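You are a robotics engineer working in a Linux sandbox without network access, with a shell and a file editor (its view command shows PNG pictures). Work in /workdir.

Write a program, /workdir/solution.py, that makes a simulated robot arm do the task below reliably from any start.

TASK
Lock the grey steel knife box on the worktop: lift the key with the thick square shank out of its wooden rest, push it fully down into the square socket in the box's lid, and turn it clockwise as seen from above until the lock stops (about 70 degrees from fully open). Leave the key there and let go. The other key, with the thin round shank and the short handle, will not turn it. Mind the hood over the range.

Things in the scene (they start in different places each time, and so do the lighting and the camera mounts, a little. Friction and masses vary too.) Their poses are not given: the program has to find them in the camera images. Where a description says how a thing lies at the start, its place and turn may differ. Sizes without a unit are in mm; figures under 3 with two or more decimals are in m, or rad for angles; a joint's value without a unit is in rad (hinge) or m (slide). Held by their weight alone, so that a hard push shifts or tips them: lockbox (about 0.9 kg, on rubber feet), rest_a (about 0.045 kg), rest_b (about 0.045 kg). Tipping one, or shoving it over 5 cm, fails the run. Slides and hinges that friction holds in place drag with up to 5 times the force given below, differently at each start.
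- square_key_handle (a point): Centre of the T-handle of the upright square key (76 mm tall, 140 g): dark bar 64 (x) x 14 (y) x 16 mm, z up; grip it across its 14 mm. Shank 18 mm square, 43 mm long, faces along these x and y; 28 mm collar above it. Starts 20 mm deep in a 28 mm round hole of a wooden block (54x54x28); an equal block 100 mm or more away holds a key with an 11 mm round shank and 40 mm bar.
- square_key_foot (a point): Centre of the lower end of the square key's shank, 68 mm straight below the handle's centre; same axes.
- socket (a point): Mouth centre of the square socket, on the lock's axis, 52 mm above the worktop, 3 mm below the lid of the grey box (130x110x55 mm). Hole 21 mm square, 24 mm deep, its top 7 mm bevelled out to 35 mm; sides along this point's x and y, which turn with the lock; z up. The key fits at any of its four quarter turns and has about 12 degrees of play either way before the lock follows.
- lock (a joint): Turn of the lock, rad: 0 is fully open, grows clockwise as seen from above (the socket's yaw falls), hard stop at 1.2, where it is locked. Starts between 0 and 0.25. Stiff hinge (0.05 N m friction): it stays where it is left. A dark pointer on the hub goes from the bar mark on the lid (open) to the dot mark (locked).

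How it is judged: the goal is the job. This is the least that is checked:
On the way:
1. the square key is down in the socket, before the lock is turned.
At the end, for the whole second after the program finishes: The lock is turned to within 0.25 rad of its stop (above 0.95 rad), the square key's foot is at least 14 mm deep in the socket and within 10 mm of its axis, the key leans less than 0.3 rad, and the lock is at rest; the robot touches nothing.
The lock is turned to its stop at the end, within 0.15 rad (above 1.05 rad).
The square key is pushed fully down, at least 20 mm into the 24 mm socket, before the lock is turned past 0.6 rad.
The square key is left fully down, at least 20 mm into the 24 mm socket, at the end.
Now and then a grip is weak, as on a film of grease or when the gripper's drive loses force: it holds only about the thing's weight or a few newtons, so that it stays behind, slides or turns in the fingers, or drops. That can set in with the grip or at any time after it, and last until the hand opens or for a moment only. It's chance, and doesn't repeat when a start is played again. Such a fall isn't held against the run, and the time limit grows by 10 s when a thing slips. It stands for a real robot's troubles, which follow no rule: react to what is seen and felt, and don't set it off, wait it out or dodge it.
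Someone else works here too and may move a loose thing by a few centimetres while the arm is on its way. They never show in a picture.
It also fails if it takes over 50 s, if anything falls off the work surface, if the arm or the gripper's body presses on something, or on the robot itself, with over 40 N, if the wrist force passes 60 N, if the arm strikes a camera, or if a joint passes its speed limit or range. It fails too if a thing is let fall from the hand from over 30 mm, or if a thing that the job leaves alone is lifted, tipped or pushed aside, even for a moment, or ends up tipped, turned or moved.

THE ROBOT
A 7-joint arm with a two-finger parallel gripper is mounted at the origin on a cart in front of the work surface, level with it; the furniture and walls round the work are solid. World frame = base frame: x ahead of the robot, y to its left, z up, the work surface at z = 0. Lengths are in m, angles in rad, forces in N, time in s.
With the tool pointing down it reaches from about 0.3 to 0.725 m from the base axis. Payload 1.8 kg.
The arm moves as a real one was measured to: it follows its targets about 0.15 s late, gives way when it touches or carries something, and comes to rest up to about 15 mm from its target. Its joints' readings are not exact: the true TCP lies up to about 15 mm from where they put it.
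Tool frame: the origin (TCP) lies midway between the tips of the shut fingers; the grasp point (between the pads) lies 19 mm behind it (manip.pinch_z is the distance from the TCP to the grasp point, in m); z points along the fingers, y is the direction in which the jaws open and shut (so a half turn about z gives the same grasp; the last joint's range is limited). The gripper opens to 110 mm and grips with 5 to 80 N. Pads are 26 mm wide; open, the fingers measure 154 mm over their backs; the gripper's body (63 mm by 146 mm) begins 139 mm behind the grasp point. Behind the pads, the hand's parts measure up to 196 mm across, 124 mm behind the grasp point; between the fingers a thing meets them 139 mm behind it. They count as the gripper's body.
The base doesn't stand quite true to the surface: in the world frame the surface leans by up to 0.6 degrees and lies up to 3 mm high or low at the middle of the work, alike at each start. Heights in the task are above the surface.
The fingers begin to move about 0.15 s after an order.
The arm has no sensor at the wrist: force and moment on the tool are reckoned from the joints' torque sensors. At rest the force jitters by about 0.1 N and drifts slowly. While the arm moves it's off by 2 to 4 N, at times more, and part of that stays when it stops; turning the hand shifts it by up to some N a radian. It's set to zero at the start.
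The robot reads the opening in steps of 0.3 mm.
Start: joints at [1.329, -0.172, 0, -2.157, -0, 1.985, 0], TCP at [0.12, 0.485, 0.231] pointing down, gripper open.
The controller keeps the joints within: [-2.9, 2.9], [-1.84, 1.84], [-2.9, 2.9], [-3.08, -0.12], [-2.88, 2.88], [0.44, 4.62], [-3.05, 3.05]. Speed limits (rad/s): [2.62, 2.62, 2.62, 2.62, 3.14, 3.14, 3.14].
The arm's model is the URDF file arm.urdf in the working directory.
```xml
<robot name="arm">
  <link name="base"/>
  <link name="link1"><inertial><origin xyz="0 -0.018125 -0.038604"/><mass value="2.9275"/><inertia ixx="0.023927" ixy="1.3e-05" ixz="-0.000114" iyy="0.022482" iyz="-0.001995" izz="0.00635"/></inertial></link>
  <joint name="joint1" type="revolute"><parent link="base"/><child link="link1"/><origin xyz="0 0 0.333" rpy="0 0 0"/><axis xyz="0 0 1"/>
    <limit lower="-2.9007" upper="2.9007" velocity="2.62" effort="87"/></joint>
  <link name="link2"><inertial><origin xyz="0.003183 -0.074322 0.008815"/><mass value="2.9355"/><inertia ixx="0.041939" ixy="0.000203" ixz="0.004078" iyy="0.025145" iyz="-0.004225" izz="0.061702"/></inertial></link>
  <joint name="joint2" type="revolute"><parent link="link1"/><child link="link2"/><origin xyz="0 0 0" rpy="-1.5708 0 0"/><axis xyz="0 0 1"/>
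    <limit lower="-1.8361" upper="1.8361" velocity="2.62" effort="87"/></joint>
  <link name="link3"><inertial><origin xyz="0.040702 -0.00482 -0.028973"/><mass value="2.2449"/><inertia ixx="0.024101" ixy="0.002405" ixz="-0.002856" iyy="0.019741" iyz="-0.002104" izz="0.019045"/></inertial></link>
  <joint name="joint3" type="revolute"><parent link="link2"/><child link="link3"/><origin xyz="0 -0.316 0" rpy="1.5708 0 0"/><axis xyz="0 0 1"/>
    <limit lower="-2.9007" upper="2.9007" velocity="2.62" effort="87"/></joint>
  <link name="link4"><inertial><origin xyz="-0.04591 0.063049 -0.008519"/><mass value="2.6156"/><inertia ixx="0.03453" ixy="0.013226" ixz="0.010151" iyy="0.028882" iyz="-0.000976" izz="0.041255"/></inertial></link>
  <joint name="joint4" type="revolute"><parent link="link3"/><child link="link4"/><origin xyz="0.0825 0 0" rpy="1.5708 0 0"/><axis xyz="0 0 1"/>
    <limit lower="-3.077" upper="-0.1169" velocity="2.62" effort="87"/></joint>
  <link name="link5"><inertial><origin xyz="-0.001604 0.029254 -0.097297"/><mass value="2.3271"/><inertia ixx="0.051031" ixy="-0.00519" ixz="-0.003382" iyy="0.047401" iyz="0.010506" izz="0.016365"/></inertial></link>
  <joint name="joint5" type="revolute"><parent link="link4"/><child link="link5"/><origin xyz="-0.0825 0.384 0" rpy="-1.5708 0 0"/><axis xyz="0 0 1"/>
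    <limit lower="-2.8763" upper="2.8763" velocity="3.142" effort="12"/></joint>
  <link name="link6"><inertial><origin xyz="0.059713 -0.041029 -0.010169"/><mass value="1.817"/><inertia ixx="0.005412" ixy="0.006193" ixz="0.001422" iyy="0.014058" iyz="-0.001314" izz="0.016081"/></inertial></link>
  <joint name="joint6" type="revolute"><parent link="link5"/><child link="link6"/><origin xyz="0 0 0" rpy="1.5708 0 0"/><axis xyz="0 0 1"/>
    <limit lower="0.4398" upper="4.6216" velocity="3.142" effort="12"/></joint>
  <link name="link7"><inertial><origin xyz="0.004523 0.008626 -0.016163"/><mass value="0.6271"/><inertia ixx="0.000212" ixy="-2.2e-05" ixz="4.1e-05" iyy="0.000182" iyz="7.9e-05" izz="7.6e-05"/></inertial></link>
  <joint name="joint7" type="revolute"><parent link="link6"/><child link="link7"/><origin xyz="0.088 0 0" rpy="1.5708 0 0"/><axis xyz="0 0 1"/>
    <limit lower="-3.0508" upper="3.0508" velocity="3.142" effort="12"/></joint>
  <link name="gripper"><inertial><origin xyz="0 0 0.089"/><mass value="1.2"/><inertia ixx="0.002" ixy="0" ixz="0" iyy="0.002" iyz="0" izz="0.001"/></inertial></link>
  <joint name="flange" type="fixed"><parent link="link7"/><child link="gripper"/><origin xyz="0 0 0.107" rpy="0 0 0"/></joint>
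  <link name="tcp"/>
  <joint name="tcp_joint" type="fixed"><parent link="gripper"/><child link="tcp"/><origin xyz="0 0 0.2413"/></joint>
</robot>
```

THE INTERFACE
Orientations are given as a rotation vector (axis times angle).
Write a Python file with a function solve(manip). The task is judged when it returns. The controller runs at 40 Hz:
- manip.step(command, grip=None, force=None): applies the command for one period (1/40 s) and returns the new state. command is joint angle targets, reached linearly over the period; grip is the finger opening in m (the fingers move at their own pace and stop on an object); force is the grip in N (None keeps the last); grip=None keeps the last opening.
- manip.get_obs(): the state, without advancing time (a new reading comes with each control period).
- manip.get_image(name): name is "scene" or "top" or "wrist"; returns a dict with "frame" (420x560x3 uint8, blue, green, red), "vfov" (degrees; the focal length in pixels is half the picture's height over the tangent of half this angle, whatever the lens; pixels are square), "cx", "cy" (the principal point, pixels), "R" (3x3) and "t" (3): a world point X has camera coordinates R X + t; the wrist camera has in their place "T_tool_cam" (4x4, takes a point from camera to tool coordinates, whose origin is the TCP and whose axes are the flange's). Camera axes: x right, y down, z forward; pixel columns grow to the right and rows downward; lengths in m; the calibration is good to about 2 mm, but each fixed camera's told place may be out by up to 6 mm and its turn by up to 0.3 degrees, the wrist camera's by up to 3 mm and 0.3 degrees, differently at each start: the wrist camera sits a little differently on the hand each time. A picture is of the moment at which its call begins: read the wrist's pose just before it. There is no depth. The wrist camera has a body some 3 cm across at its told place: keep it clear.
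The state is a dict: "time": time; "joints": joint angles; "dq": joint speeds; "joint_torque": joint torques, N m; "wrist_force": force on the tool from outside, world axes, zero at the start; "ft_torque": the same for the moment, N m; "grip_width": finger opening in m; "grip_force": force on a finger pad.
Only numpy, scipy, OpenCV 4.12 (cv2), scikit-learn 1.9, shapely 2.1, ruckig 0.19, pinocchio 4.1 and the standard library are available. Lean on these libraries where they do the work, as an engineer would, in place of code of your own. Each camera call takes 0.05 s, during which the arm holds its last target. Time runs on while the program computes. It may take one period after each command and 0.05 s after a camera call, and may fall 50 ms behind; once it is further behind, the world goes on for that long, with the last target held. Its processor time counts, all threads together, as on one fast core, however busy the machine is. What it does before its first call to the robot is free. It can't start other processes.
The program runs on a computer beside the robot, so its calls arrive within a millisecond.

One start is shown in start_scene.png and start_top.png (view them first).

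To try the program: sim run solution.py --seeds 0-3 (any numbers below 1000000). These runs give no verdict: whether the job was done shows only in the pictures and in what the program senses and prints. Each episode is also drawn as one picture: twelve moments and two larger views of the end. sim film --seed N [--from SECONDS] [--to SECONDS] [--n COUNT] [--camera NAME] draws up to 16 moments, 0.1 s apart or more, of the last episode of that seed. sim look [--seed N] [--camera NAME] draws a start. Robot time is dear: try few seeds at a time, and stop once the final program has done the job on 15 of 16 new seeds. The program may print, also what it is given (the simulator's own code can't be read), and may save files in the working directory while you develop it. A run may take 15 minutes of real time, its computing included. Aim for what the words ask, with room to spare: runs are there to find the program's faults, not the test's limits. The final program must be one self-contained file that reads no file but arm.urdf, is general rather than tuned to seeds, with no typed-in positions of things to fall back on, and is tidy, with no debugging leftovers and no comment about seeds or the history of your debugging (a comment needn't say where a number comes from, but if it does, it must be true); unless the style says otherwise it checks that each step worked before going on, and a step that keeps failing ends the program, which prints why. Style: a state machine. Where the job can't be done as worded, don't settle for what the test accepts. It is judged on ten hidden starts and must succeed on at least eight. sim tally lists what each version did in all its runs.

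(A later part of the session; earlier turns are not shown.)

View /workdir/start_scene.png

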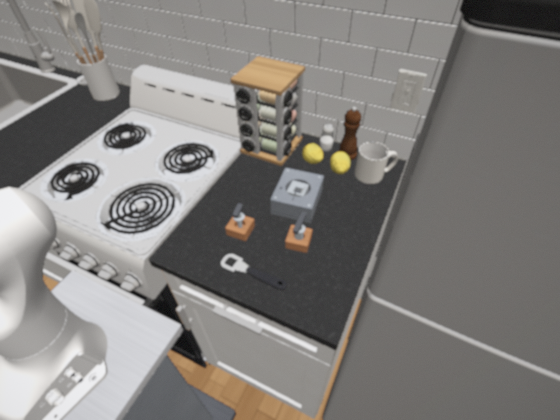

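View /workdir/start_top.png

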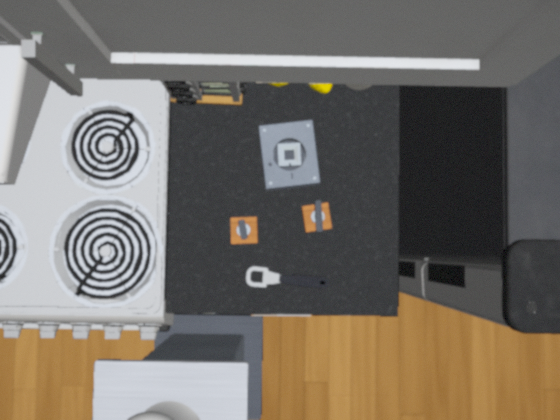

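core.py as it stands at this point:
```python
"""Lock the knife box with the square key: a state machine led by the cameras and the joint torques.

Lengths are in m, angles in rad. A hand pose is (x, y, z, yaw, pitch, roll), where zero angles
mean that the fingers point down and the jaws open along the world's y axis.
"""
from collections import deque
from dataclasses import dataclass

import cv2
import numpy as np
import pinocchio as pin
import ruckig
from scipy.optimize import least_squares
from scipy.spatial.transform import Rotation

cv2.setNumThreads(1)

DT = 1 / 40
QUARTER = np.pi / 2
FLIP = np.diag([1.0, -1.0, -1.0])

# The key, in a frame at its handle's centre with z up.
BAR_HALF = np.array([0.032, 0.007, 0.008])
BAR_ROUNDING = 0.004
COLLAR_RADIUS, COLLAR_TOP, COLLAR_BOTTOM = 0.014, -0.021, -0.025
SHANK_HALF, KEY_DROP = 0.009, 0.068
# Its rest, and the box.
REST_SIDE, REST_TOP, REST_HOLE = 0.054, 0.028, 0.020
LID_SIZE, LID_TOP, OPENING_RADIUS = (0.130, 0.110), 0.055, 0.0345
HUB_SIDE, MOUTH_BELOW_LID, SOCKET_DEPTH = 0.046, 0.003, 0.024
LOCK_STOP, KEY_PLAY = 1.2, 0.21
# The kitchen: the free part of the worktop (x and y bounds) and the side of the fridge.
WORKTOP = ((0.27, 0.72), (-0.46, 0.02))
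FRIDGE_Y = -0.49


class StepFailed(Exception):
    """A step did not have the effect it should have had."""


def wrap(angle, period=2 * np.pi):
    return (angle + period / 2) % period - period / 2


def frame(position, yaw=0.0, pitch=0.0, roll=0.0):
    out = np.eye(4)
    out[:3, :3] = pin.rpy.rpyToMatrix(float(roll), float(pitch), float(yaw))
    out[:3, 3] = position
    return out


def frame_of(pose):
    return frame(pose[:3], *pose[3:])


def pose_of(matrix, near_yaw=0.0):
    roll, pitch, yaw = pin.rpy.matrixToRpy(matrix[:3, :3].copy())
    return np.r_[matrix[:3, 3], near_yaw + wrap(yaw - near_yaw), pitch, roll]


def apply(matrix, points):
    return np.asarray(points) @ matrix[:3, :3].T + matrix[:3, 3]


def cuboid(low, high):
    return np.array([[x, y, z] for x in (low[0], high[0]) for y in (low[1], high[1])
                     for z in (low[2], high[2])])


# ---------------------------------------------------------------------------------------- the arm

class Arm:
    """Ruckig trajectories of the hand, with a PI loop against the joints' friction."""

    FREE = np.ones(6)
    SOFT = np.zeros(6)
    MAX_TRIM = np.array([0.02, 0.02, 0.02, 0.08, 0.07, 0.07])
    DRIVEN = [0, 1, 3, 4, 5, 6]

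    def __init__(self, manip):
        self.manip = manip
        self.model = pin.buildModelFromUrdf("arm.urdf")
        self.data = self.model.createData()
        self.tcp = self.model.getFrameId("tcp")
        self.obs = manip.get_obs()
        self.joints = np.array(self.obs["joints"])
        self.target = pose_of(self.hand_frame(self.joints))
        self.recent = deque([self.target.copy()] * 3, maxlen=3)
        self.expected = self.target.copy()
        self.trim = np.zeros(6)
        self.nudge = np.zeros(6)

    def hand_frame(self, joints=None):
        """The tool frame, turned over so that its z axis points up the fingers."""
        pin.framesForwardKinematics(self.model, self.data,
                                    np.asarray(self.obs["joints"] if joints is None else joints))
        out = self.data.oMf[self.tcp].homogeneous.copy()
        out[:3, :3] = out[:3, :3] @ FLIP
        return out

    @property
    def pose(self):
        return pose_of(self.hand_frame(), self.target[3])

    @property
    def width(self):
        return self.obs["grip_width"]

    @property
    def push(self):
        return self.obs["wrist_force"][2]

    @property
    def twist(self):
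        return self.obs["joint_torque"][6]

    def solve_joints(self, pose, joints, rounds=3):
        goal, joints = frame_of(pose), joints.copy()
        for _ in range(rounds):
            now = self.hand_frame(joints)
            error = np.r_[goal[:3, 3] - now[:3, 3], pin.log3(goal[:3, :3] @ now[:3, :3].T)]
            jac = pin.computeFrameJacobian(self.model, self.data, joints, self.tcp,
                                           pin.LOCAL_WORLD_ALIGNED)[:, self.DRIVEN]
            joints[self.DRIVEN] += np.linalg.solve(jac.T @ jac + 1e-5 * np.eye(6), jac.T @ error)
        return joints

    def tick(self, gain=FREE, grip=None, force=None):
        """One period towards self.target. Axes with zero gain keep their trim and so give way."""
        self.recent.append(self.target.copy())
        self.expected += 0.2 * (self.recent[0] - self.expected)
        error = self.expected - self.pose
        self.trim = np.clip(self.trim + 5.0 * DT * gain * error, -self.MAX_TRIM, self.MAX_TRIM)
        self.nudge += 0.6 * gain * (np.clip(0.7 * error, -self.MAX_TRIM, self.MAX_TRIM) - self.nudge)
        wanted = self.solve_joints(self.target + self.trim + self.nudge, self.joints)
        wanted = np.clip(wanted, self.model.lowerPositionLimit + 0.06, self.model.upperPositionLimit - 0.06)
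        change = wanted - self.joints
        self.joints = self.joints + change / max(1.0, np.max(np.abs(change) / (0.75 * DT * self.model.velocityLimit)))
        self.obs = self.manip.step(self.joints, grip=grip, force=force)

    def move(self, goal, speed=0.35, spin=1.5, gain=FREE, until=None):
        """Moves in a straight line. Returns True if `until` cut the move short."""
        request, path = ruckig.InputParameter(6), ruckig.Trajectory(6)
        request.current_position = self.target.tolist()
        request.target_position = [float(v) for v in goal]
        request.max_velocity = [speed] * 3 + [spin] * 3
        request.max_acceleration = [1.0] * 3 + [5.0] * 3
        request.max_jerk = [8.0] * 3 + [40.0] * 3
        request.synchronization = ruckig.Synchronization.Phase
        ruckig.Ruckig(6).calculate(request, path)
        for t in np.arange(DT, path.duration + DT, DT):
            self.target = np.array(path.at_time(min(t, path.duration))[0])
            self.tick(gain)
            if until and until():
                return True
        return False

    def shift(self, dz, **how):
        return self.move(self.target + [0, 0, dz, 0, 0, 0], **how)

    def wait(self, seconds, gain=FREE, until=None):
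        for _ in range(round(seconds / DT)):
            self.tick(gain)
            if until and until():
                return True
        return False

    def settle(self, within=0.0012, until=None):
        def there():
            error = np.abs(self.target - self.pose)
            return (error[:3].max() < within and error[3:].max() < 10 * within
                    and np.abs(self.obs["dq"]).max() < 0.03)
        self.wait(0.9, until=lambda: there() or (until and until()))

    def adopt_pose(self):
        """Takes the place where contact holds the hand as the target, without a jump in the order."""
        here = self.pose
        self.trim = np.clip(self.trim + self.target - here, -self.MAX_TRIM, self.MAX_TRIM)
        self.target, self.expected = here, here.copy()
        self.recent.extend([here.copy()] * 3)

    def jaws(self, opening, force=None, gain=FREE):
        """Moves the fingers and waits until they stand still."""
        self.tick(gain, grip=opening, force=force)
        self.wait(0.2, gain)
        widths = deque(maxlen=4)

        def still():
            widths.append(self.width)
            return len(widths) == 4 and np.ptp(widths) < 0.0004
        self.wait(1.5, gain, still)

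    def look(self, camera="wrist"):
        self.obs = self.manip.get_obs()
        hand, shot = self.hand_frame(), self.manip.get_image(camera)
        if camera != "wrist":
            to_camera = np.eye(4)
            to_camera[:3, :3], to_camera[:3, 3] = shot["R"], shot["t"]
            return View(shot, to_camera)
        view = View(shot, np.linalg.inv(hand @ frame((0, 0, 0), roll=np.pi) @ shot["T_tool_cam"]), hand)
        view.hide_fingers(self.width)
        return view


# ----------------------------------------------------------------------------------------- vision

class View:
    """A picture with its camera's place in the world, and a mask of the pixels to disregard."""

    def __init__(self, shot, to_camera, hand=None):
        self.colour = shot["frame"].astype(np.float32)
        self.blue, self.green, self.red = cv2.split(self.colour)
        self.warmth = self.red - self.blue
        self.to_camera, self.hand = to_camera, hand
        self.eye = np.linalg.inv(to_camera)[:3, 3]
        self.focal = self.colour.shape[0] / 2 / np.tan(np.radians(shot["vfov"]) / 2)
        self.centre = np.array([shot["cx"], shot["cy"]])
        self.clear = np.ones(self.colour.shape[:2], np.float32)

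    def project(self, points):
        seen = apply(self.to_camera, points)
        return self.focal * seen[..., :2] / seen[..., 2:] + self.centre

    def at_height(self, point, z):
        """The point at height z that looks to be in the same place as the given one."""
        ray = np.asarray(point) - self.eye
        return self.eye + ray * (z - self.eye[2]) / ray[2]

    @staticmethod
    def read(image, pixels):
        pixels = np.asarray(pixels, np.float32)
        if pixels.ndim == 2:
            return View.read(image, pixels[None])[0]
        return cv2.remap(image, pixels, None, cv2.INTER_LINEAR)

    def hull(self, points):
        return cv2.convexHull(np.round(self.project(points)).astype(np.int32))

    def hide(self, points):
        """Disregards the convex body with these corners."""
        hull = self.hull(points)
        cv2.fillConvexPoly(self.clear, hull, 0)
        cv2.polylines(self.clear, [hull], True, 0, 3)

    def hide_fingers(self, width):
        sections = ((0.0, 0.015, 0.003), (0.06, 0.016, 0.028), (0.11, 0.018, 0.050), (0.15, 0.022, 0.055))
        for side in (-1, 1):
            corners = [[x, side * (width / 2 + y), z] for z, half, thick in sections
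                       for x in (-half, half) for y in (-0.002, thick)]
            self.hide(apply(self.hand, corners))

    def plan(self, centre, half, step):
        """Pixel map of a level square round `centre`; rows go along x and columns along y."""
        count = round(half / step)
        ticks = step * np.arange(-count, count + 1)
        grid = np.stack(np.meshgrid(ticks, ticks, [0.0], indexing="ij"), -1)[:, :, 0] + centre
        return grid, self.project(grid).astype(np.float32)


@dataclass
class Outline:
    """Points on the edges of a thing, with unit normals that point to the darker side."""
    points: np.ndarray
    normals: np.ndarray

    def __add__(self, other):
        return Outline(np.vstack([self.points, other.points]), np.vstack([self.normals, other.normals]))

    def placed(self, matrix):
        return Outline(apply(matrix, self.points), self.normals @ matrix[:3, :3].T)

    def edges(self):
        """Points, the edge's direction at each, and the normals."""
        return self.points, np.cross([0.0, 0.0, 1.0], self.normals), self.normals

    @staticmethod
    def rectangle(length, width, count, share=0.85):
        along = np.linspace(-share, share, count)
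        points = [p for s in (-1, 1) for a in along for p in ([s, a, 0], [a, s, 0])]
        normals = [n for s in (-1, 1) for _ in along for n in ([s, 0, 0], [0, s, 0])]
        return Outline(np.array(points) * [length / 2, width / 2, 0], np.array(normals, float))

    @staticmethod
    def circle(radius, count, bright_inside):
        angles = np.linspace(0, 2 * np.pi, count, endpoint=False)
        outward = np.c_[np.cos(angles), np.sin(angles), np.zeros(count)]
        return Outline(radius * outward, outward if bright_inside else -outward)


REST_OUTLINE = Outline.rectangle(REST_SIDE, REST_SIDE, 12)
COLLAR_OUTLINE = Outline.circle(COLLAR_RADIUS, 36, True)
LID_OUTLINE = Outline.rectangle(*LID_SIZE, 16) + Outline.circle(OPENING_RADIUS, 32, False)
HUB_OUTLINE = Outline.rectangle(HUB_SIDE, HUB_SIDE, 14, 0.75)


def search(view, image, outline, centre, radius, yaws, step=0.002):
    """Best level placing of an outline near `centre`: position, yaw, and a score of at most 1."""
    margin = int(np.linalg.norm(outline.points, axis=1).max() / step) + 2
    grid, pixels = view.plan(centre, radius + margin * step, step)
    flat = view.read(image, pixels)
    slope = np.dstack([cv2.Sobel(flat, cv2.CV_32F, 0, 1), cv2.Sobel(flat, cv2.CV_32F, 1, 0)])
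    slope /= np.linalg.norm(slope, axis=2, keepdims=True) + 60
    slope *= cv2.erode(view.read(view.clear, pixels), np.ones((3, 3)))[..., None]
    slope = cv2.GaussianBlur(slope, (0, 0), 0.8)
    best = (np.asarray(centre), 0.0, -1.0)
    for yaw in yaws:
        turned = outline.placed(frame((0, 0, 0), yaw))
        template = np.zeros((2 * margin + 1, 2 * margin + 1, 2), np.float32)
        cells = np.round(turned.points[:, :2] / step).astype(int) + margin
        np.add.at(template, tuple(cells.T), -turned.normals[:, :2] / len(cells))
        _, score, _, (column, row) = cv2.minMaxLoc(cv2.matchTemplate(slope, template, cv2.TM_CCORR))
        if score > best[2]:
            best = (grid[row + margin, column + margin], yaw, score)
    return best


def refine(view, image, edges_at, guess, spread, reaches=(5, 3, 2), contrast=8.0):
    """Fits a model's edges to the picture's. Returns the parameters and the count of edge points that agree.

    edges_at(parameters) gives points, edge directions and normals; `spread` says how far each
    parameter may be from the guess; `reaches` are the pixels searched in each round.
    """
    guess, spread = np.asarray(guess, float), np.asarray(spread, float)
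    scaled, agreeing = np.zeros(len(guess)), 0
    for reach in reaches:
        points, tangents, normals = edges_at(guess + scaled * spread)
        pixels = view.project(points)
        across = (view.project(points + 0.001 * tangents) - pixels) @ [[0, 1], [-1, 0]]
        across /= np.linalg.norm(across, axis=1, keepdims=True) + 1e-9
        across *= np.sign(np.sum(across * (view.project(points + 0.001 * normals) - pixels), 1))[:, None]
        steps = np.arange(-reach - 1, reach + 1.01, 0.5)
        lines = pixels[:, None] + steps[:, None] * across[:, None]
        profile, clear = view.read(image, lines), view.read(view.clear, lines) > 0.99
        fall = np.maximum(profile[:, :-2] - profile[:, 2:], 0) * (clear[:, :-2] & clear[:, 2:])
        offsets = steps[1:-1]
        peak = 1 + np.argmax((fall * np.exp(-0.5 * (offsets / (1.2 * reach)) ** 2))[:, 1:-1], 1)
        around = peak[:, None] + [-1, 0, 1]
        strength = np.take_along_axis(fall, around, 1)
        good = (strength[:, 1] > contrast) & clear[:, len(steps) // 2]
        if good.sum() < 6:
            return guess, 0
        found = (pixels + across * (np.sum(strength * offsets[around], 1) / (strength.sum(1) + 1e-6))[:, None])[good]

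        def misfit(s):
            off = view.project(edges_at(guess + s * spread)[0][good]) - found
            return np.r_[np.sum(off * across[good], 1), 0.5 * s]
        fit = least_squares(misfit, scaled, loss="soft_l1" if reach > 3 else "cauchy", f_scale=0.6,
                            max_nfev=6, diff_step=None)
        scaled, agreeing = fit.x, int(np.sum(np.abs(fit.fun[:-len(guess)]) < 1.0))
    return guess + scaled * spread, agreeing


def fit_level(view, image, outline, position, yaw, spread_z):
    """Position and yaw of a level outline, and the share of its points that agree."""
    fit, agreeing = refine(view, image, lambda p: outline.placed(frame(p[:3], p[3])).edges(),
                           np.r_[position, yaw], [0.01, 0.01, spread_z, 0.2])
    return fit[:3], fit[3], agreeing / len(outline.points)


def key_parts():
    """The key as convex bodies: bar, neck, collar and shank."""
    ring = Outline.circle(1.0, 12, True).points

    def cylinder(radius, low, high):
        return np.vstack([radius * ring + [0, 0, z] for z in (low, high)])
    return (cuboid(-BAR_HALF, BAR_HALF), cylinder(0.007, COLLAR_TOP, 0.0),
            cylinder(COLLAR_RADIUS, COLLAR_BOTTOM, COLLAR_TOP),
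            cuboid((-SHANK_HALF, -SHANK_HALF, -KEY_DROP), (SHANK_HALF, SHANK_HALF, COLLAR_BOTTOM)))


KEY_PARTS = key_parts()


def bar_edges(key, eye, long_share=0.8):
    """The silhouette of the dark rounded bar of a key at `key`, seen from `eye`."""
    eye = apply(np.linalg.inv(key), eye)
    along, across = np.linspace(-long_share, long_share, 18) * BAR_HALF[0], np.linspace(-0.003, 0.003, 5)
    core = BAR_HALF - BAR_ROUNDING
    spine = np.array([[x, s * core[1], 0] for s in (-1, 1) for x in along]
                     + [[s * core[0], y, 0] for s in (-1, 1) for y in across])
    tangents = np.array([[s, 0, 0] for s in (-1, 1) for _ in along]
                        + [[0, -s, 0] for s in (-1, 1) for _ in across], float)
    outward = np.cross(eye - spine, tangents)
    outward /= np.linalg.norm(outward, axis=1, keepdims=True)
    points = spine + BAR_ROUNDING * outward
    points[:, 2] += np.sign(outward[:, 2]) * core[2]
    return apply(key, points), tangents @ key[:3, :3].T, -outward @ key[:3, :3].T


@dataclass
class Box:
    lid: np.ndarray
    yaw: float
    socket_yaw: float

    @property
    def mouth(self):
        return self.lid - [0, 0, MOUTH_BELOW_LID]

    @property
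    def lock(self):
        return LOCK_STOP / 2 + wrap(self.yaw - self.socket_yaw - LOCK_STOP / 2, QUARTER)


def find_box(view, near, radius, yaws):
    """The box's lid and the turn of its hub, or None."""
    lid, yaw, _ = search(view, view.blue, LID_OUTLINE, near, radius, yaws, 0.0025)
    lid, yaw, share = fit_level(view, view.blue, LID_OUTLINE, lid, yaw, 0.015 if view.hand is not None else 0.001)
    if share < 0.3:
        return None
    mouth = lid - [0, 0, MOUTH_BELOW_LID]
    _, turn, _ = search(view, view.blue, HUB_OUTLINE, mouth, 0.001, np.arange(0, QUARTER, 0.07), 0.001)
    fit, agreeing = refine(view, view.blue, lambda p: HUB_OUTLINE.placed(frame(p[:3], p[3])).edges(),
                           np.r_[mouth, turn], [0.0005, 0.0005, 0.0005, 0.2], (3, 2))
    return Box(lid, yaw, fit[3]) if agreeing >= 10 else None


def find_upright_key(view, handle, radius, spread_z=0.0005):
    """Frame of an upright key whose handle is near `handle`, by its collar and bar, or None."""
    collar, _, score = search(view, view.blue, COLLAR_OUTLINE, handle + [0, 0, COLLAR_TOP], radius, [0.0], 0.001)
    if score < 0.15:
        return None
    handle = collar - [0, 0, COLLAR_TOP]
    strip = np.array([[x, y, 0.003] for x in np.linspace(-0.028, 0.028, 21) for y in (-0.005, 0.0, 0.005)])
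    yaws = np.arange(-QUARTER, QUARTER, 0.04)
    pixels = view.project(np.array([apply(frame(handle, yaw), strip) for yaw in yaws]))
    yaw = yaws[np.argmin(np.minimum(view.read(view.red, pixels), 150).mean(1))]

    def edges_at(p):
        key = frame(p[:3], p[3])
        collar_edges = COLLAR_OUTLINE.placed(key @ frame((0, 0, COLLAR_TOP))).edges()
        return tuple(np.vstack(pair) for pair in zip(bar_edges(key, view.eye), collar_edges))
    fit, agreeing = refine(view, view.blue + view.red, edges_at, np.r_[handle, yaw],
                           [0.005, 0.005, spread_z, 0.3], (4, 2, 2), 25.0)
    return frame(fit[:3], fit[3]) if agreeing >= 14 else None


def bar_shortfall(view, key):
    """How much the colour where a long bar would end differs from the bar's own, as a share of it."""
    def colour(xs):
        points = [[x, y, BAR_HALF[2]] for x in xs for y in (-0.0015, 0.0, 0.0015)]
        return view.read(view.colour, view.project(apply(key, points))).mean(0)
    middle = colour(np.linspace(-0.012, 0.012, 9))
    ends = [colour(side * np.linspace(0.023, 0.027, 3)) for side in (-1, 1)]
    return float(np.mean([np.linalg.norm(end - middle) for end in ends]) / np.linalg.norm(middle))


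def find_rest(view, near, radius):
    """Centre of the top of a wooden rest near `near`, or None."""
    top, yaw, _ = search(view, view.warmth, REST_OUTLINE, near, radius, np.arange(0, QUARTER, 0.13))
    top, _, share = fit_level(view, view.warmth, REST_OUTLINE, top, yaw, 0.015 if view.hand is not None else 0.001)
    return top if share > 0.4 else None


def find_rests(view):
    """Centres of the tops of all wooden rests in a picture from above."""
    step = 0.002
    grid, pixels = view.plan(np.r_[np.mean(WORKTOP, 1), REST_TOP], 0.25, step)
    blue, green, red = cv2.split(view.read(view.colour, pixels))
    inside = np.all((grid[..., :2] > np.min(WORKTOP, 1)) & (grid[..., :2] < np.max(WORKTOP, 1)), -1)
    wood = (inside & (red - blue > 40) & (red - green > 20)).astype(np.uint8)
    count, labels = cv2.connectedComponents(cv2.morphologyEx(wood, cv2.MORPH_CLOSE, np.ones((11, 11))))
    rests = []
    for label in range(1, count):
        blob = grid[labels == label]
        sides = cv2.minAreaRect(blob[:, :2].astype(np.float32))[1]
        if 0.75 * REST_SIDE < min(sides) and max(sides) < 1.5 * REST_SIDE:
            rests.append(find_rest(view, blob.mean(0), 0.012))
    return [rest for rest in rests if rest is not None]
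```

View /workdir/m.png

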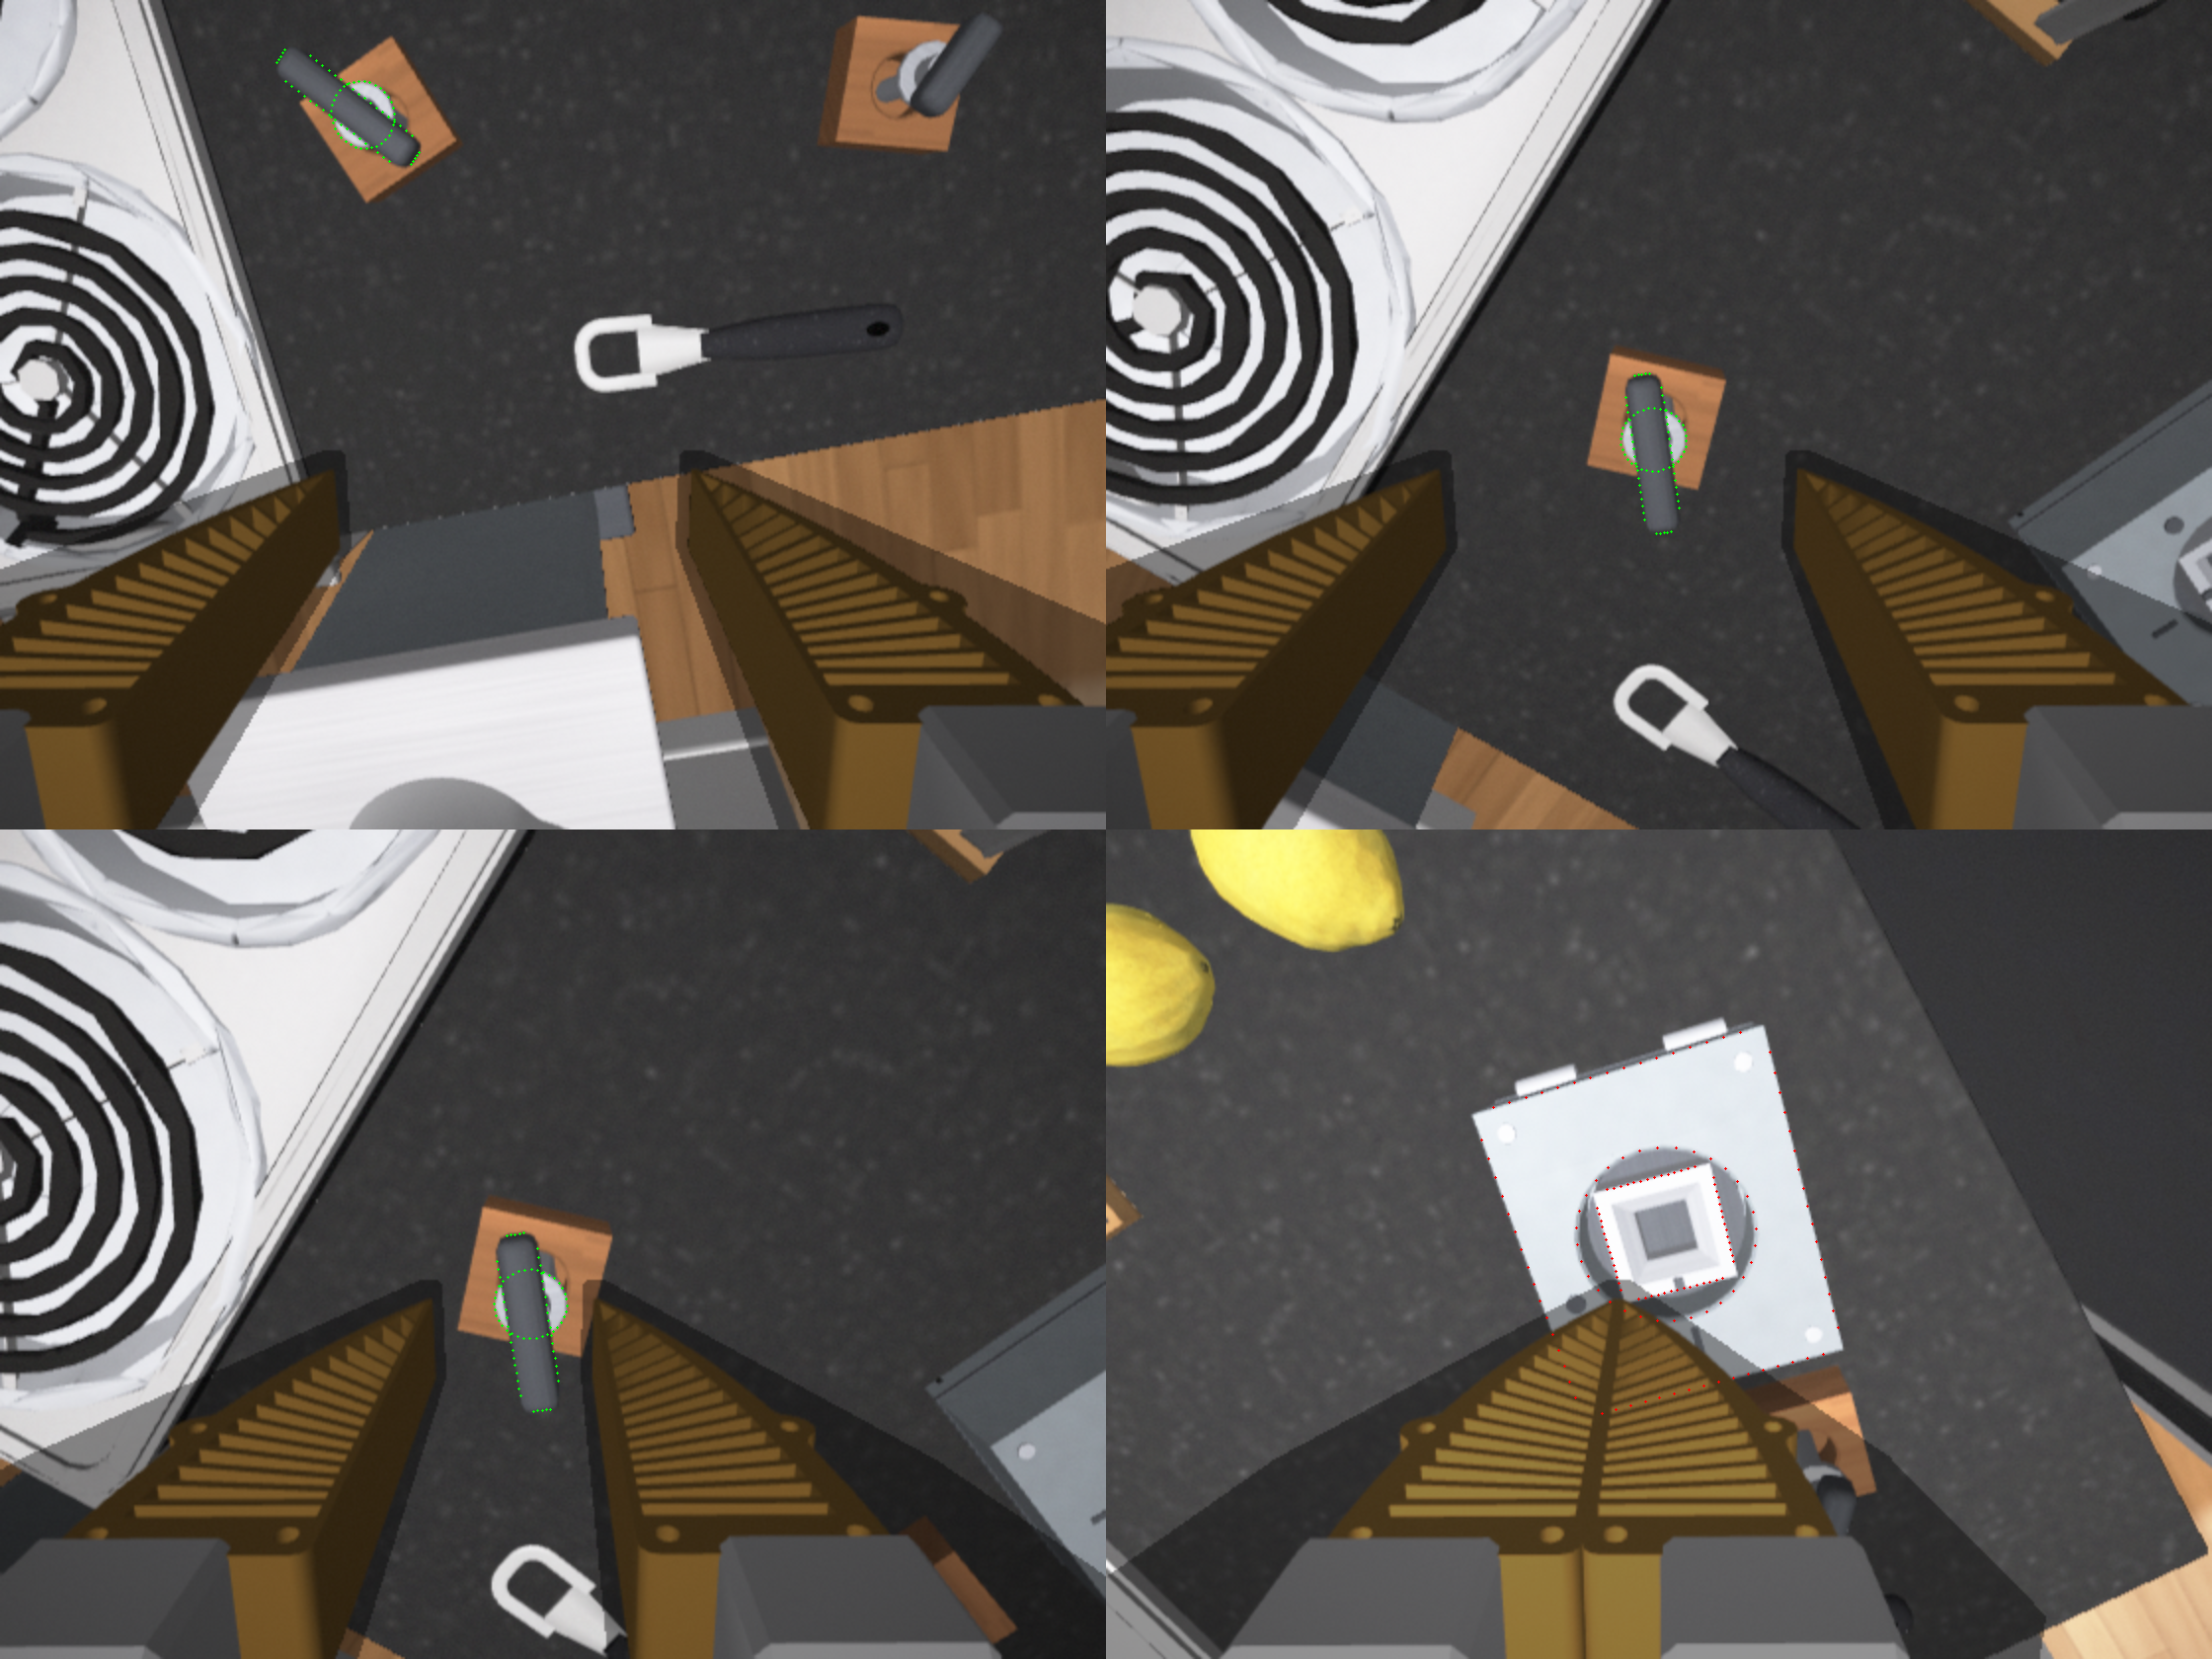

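```bash
cd /workdir; python - <<'E'
s=open('core.py').read()
a=s.index("        def misfit(s):");b=s.index("    return guess + scaled * spread, agreeing")
s=s[:a]+'''        def off_edge(s):
            return np.sum((view.project(edges_at(guess + s * spread)[0][good]) - found) * across[good], 1)

        def misfit(s):
            off = off_edge(s)
            return np.r_[off / (1 + (off / 0.8) ** 2) ** (0.25 if reach > 3 else 0.42), 0.7 * s]
        scaled = least_squares(misfit, scaled, max_nfev=6).x
        agreeing = int(np.sum(np.abs(off_edge(scaled)) < 1.0))
'''+s[b:]
a=s.index("    strip = np.array");b=s.index("    def edges_at(p):\n        key")
s=s[:a]+'''    strip = np.array([[x, y, 0.007] for x in np.linspace(-0.028, 0.028, 21) for y in (-0.003, 0.0, 0.003)])
    yaws = np.arange(-QUARTER, QUARTER, 0.04)
    colours = view.read(view.colour, view.project(np.array([apply(frame(handle, yaw), strip) for yaw in yaws])))
    unlike = np.linalg.norm(colours - colours[0, len(strip) // 2], axis=2)
    yaw = yaws[np.argmin(np.minimum(unlike, 80).mean(1))]

'''+s[b:]
s=s.replace('''            corners = [[x, side * (width / 2 + y), z] for z, half, thick in sections
                       for x in (-half, half) for y in (-0.002, thick)]
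            self.hide(apply(self.hand, corners))''','''            for pair in zip(sections, sections[1:]):
                self.hide(apply(self.hand, [[x, side * (width / 2 + y), z] for z, half, thick in pair
                                            for x in (-half, half) for y in (-0.001, thick)]))''')
s=s.replace("((0.0, 0.015, 0.003), (0.06, 0.016, 0.028), (0.11, 0.018, 0.050), (0.15, 0.022, 0.055))","((0.0, 0.013, 0.002), (0.06, 0.015, 0.028), (0.11, 0.016, 0.046), (0.15, 0.020, 0.050))")
open('core.py','w').write(s)
E
OMP_NUM_THREADS=1 python t1.py | tail -12
cat > task0.py <<'E'


def solve(manip):
    arm=Arm(manip);H=np.array([0,0,KEY_DROP-REST_HOLE])
    v=arm.look('top');R=find_rests(v);K=[find_upright_key(v,r+H,.008) for r in R]
    i=int(np.argmin([bar_shortfall(v,k) for k in K]));k=pose_of(K[i]);rest=R[i]
    box=find_box(v,np.r_[np.mean(WORKTOP,1),LID_TOP],.2,np.arange(-QUARTER,QUARTER,.1))
    def rep(s):print(f"{arm.obs['time']:.2f}",s,(arm.pose-arm.target)*1e3,arm.obs['wrist_force'].round(1),round(arm.twist,2),round(arm.width,4),round(arm.obs['grip_force'],1))
    arm.tick(grip=.045)
    arm.move([.33,.12,.19,.3,0,0],.45)
    arm.move([k[0],k[1],.13,k[3],0,0]);rep('hover');arm.settle();rep('settled')
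    for z in (.02,-.015):
        v=arm.look();rest=find_rest(v,rest,.05);K=find_upright_key(v,rest+H,.008);k=pose_of(K);print(rest,k,bar_shortfall(v,K))
        arm.move([k[0],k[1],k[2]+z,k[3],0,0],.1);arm.settle();rep('aligned')
    v=arm.look();rest=find_rest(v,rest,.02);K=find_upright_key(v,rest+H,.008);print(rest,pose_of(np.linalg.inv(v.hand)@K))
    arm.jaws(0,40);rep('closed');arm.look()
    arm.shift(.04,speed=.1);arm.settle();rep('lift');arm.look()
    arm.move(np.r_[arm.target[:2],.16,arm.target[3:]]);
    sy=wrap(box.socket_yaw,QUARTER)
    arm.move([*box.lid[:2],.16,sy,0,0]);arm.settle();rep('over')
    for z in (.012,.006):
        v=arm.look();box=find_box(v,box.lid,.05,box.yaw+np.arange(-.3,.31,.1));print(box,box.lock);sy=wrap(box.socket_yaw,QUARTER)
        arm.move([*box.lid[:2],box.mouth[2]+z+.053,sy,0,0],.12);arm.settle();rep('aim')
    arm.look();f0=arm.push
    def u():
        print('  ',round((arm.pose[2]-box.mouth[2]-.053)*1e3,1),round((arm.target[2]-box.mouth[2]-.053)*1e3,1),arm.obs['wrist_force'].round(1)) ;return arm.push-f0>7
    arm.shift(-.045,speed=.03,gain=np.array([.3,.3,0,1,1,1]),until=u);arm.wait(.3,Arm.SOFT,until=lambda:u() and 0);rep('in')
    v=arm.look();box=find_box(v,box.lid,.01,[box.yaw]);print(box,box.lock);y0=arm.pose[3]
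    def u():
        print('  t',round(y0-arm.pose[3],3),round(y0-arm.target[3],3),round(arm.twist,2),arm.obs['ft_torque'].round(2),arm.obs['wrist_force'].round(1),arm.width);return False
    arm.move(arm.target-[0,0,0,LOCK_STOP-box.lock+KEY_PLAY+.1,0,0],spin=.9,gain=Arm.SOFT,until=u);arm.wait(.5,Arm.SOFT,until=u)
    v=arm.look();box=find_box(v,box.lid,.01,[box.yaw]);print(box,box.lock)
    arm.adopt_pose();arm.jaws(.045,gain=Arm.SOFT);arm.look();arm.shift(.06,speed=.15);arm.settle()
    v=arm.look();box=find_box(v,box.lid,.01,[box.yaw]);print(box,box.lock)
    # look at the furniture overhead
    arm.move([.40,-.15,.22,0,0,0]);
    for yaw,x,y in((0,.45,-.15),(.5,.45,0.0)):
        arm.move([x,y,.30,yaw,-1.25,0],.25,.8);arm.settle();arm.look()
E
cat > harness.py <<'E'


_solve = solve
def solve(manip):
    import pickle, traceback, sys
    np.set_printoptions(precision=4, suppress=True, linewidth=170)
    rec = dict(steps=[], shots=[])
    class M:
        pinch_z = manip.pinch_z
        def get_obs(self): return manip.get_obs()
        def step(self, c, grip=None, force=None):
            o = manip.step(c, grip=grip, force=force); rec['steps'].append((np.array(c), grip, force, o)); return o
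        def get_image(self, n):
            o = manip.get_obs(); s = manip.get_image(n); rec['shots'].append((n, o, s)); return s
    try:
        _solve(M())
    except Exception:
        print(traceback.format_exc())
    finally:
        import glob
        n = len(glob.glob('d/r_*.pkl')); pickle.dump(rec, open(f'd/r_{n}.pkl', 'wb')); print('record', n)
E
sed -i '/look at the furniture/,$d' task0.py
cat core.py task0.py harness.py > dev.py; sim run dev.py --seeds 0
```

```text
25 [(array([ 0.3856, -0.3514, -0.1854]), 0.35), (array([ 0.4612, -0.1067, -0.0501]), 0.02)] (array([ 0.5416, -0.2656,  0.0549]), np.float64(-0.1), np.float64(0.03)) 0.2
26 [(array([ 0.4238, -0.098 , -0.33  ]), 0.39), (array([ 0.4682, -0.3689, -0.2138]), 0.01)] (array([ 0.518 , -0.2028,  0.0549]), np.float64(0.13), np.float64(0.22)) 0.2
27 [(array([ 0.4664, -0.1811,  0.2423]), 0.02), (array([ 0.4737, -0.3028,  0.1686]), 0.4)] (array([ 0.6099, -0.2661,  0.0546]), np.float64(-0.12), np.float64(0.22)) 0.2
28 [(array([ 0.4611, -0.2961,  0.063 ]), 0.53), (array([ 0.4923, -0.0972, -0.2167]), 0.02)] (array([ 0.6334, -0.2387,  0.0554]), np.float64(-0.25), np.float64(0.09)) 0.2
29 [(array([ 0.3996, -0.3824,  0.6089]), 0.45), (array([ 0.514 , -0.1204,  0.4779]), 0.01)] (array([ 0.4981, -0.2755,  0.055 ]), np.float64(-0.14), np.float64(0.08)) 0.2
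30 [(array([ 0.4305, -0.3117, -0.2869]), 0.03), (array([ 0.4388, -0.1346, -0.4688]), 0.5)] (array([ 0.5569, -0.2866,  0.0549]), np.float64(0.04), np.float64(0.16)) 0.19
[ 0.4692 -0.0913  0.0357] [ 0.4691 -0.0906  0.0836  0.7338 -0.      0.    ] 0.04332030564546585 0.04142796999999998
[ 0.4732 -0.092   0.0372] [ 0.4725 -0.0917  0.0851  0.7364 -0.      0.    ] 0.02313503995537758 0.04301089999999963
[ 0.4734 -0.0911  0.0361] [ 0.4726 -0.0909  0.0839  0.7404 -0.      0.    ] 0.02057068981230259 0.04281543999999915
[ 0.4378 -0.3371  0.0402] [ 0.4375 -0.3371  0.0881 -0.7457  0.      0.    ] 0.5050490498542786
Box(lid=array([ 0.5663, -0.3487,  0.064 ]), yaw=np.float64(-0.28396846329038145), socket_yaw=np.float64(1.2614260351351072)) 0.025401828369408075 0.04053470999999931
Box(lid=array([ 0.5671, -0.3467,  0.0634]), yaw=np.float64(-0.28382793749731416), socket_yaw=np.float64(1.258306260027541)) 0.028662129270041414 0.041089039999999244
seed 0: ran (14.16 s, 0.18 s of it while the program computed)
  peaks (forces smoothed over 0.04 s; joint_speed as a share of its limit): {'wrist_N': 22.79, 'joint_speed': 0.62}
  printed:
    2.73 hover [ -0.0493  -5.6055 -13.4086   7.7333  31.2986  32.6966] [ 4.6 -5.9 -4.5] -0.42 0.0449 0.0
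    3.63 settled [ 11.1815  -1.3769   8.3571   1.1065 -10.8194 -14.1019] [ 6.4 -2.5 -0.2] -0.32 0.0449 0.0
    [ 0.473  -0.0922  0.0358] [ 0.4724 -0.0918  0.0837  0.7302 -0.      0.    ] 0.01822623796761036
    5.08 aligned [ 6.507  18.3458  0.1098 35.307  -3.4322 -3.7718] [ 4.1  1.9 -0.3] 0.44 0.0449 0.0
    [ 0.4736 -0.0913  0.0359] [ 0.4731 -0.0912  0.0838  0.7423 -0.      0.    ] 0.021256374195218086
    6.61 aligned [-4.4259 -9.0275 -0.1967 -1.3898  1.7239  4.3479] [ 2.5 -6.6 -1.6] 0.63 0.0449 0.0
    [ 0.4733 -0.0907  0.0349] [ 0.0083  0.0044  0.014   0.3481 -0.0001 -0.0047]
    7.01 closed [ -6.4093 -33.663    0.8426 -48.6234  -0.2192   1.2418] [ 2.4 -8.8  1.3] -0.54 0.0118 40.0
    8.58 lift [-11.1463  15.997   -8.9254  -9.8852  18.9916  21.387 ] [ 3.7  2.  -6.9] -0.92 0.0118 40.0
    11.33 over [ 24.0967  59.091  -25.2204  45.4858  36.2022  14.9586] [12.8  5.8 -8.9] -0.39 0.0118 40.0
    Box(lid=array([ 0.5674, -0.3499,  0.0656]), yaw=np.float64(-0.28808369238240256), socket_yaw=np.float64(1.2504692072098127)) 0.03224342720268136
    12.81 aim [  9.5345 -17.3799  31.4754   0.6051 -59.2896  14.9023] [  4.6 -18.1   5.4] 0.37 0.0121 39.9
    Traceback (most recent call last):
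      File "/workdir/dev.py", line 521, in solve
        _solve(M())
        ~~~~~~^^^^^
      File "/workdir/dev.py", line 493, in solve
        v=arm.look();box=find_box(v,box.lid,.05,box.yaw+np.arange(-.3,.31,.1));print(box,box.lock);sy=wrap(box.socket_yaw,QUARTER)
                                                                                         ^^^^^^^^
    AttributeError: 'NoneType' object has no attribute 'lock'
    
    record 0
seed 0 drawn, picture: /workdir/pics/film_3_0.png
1 run
```

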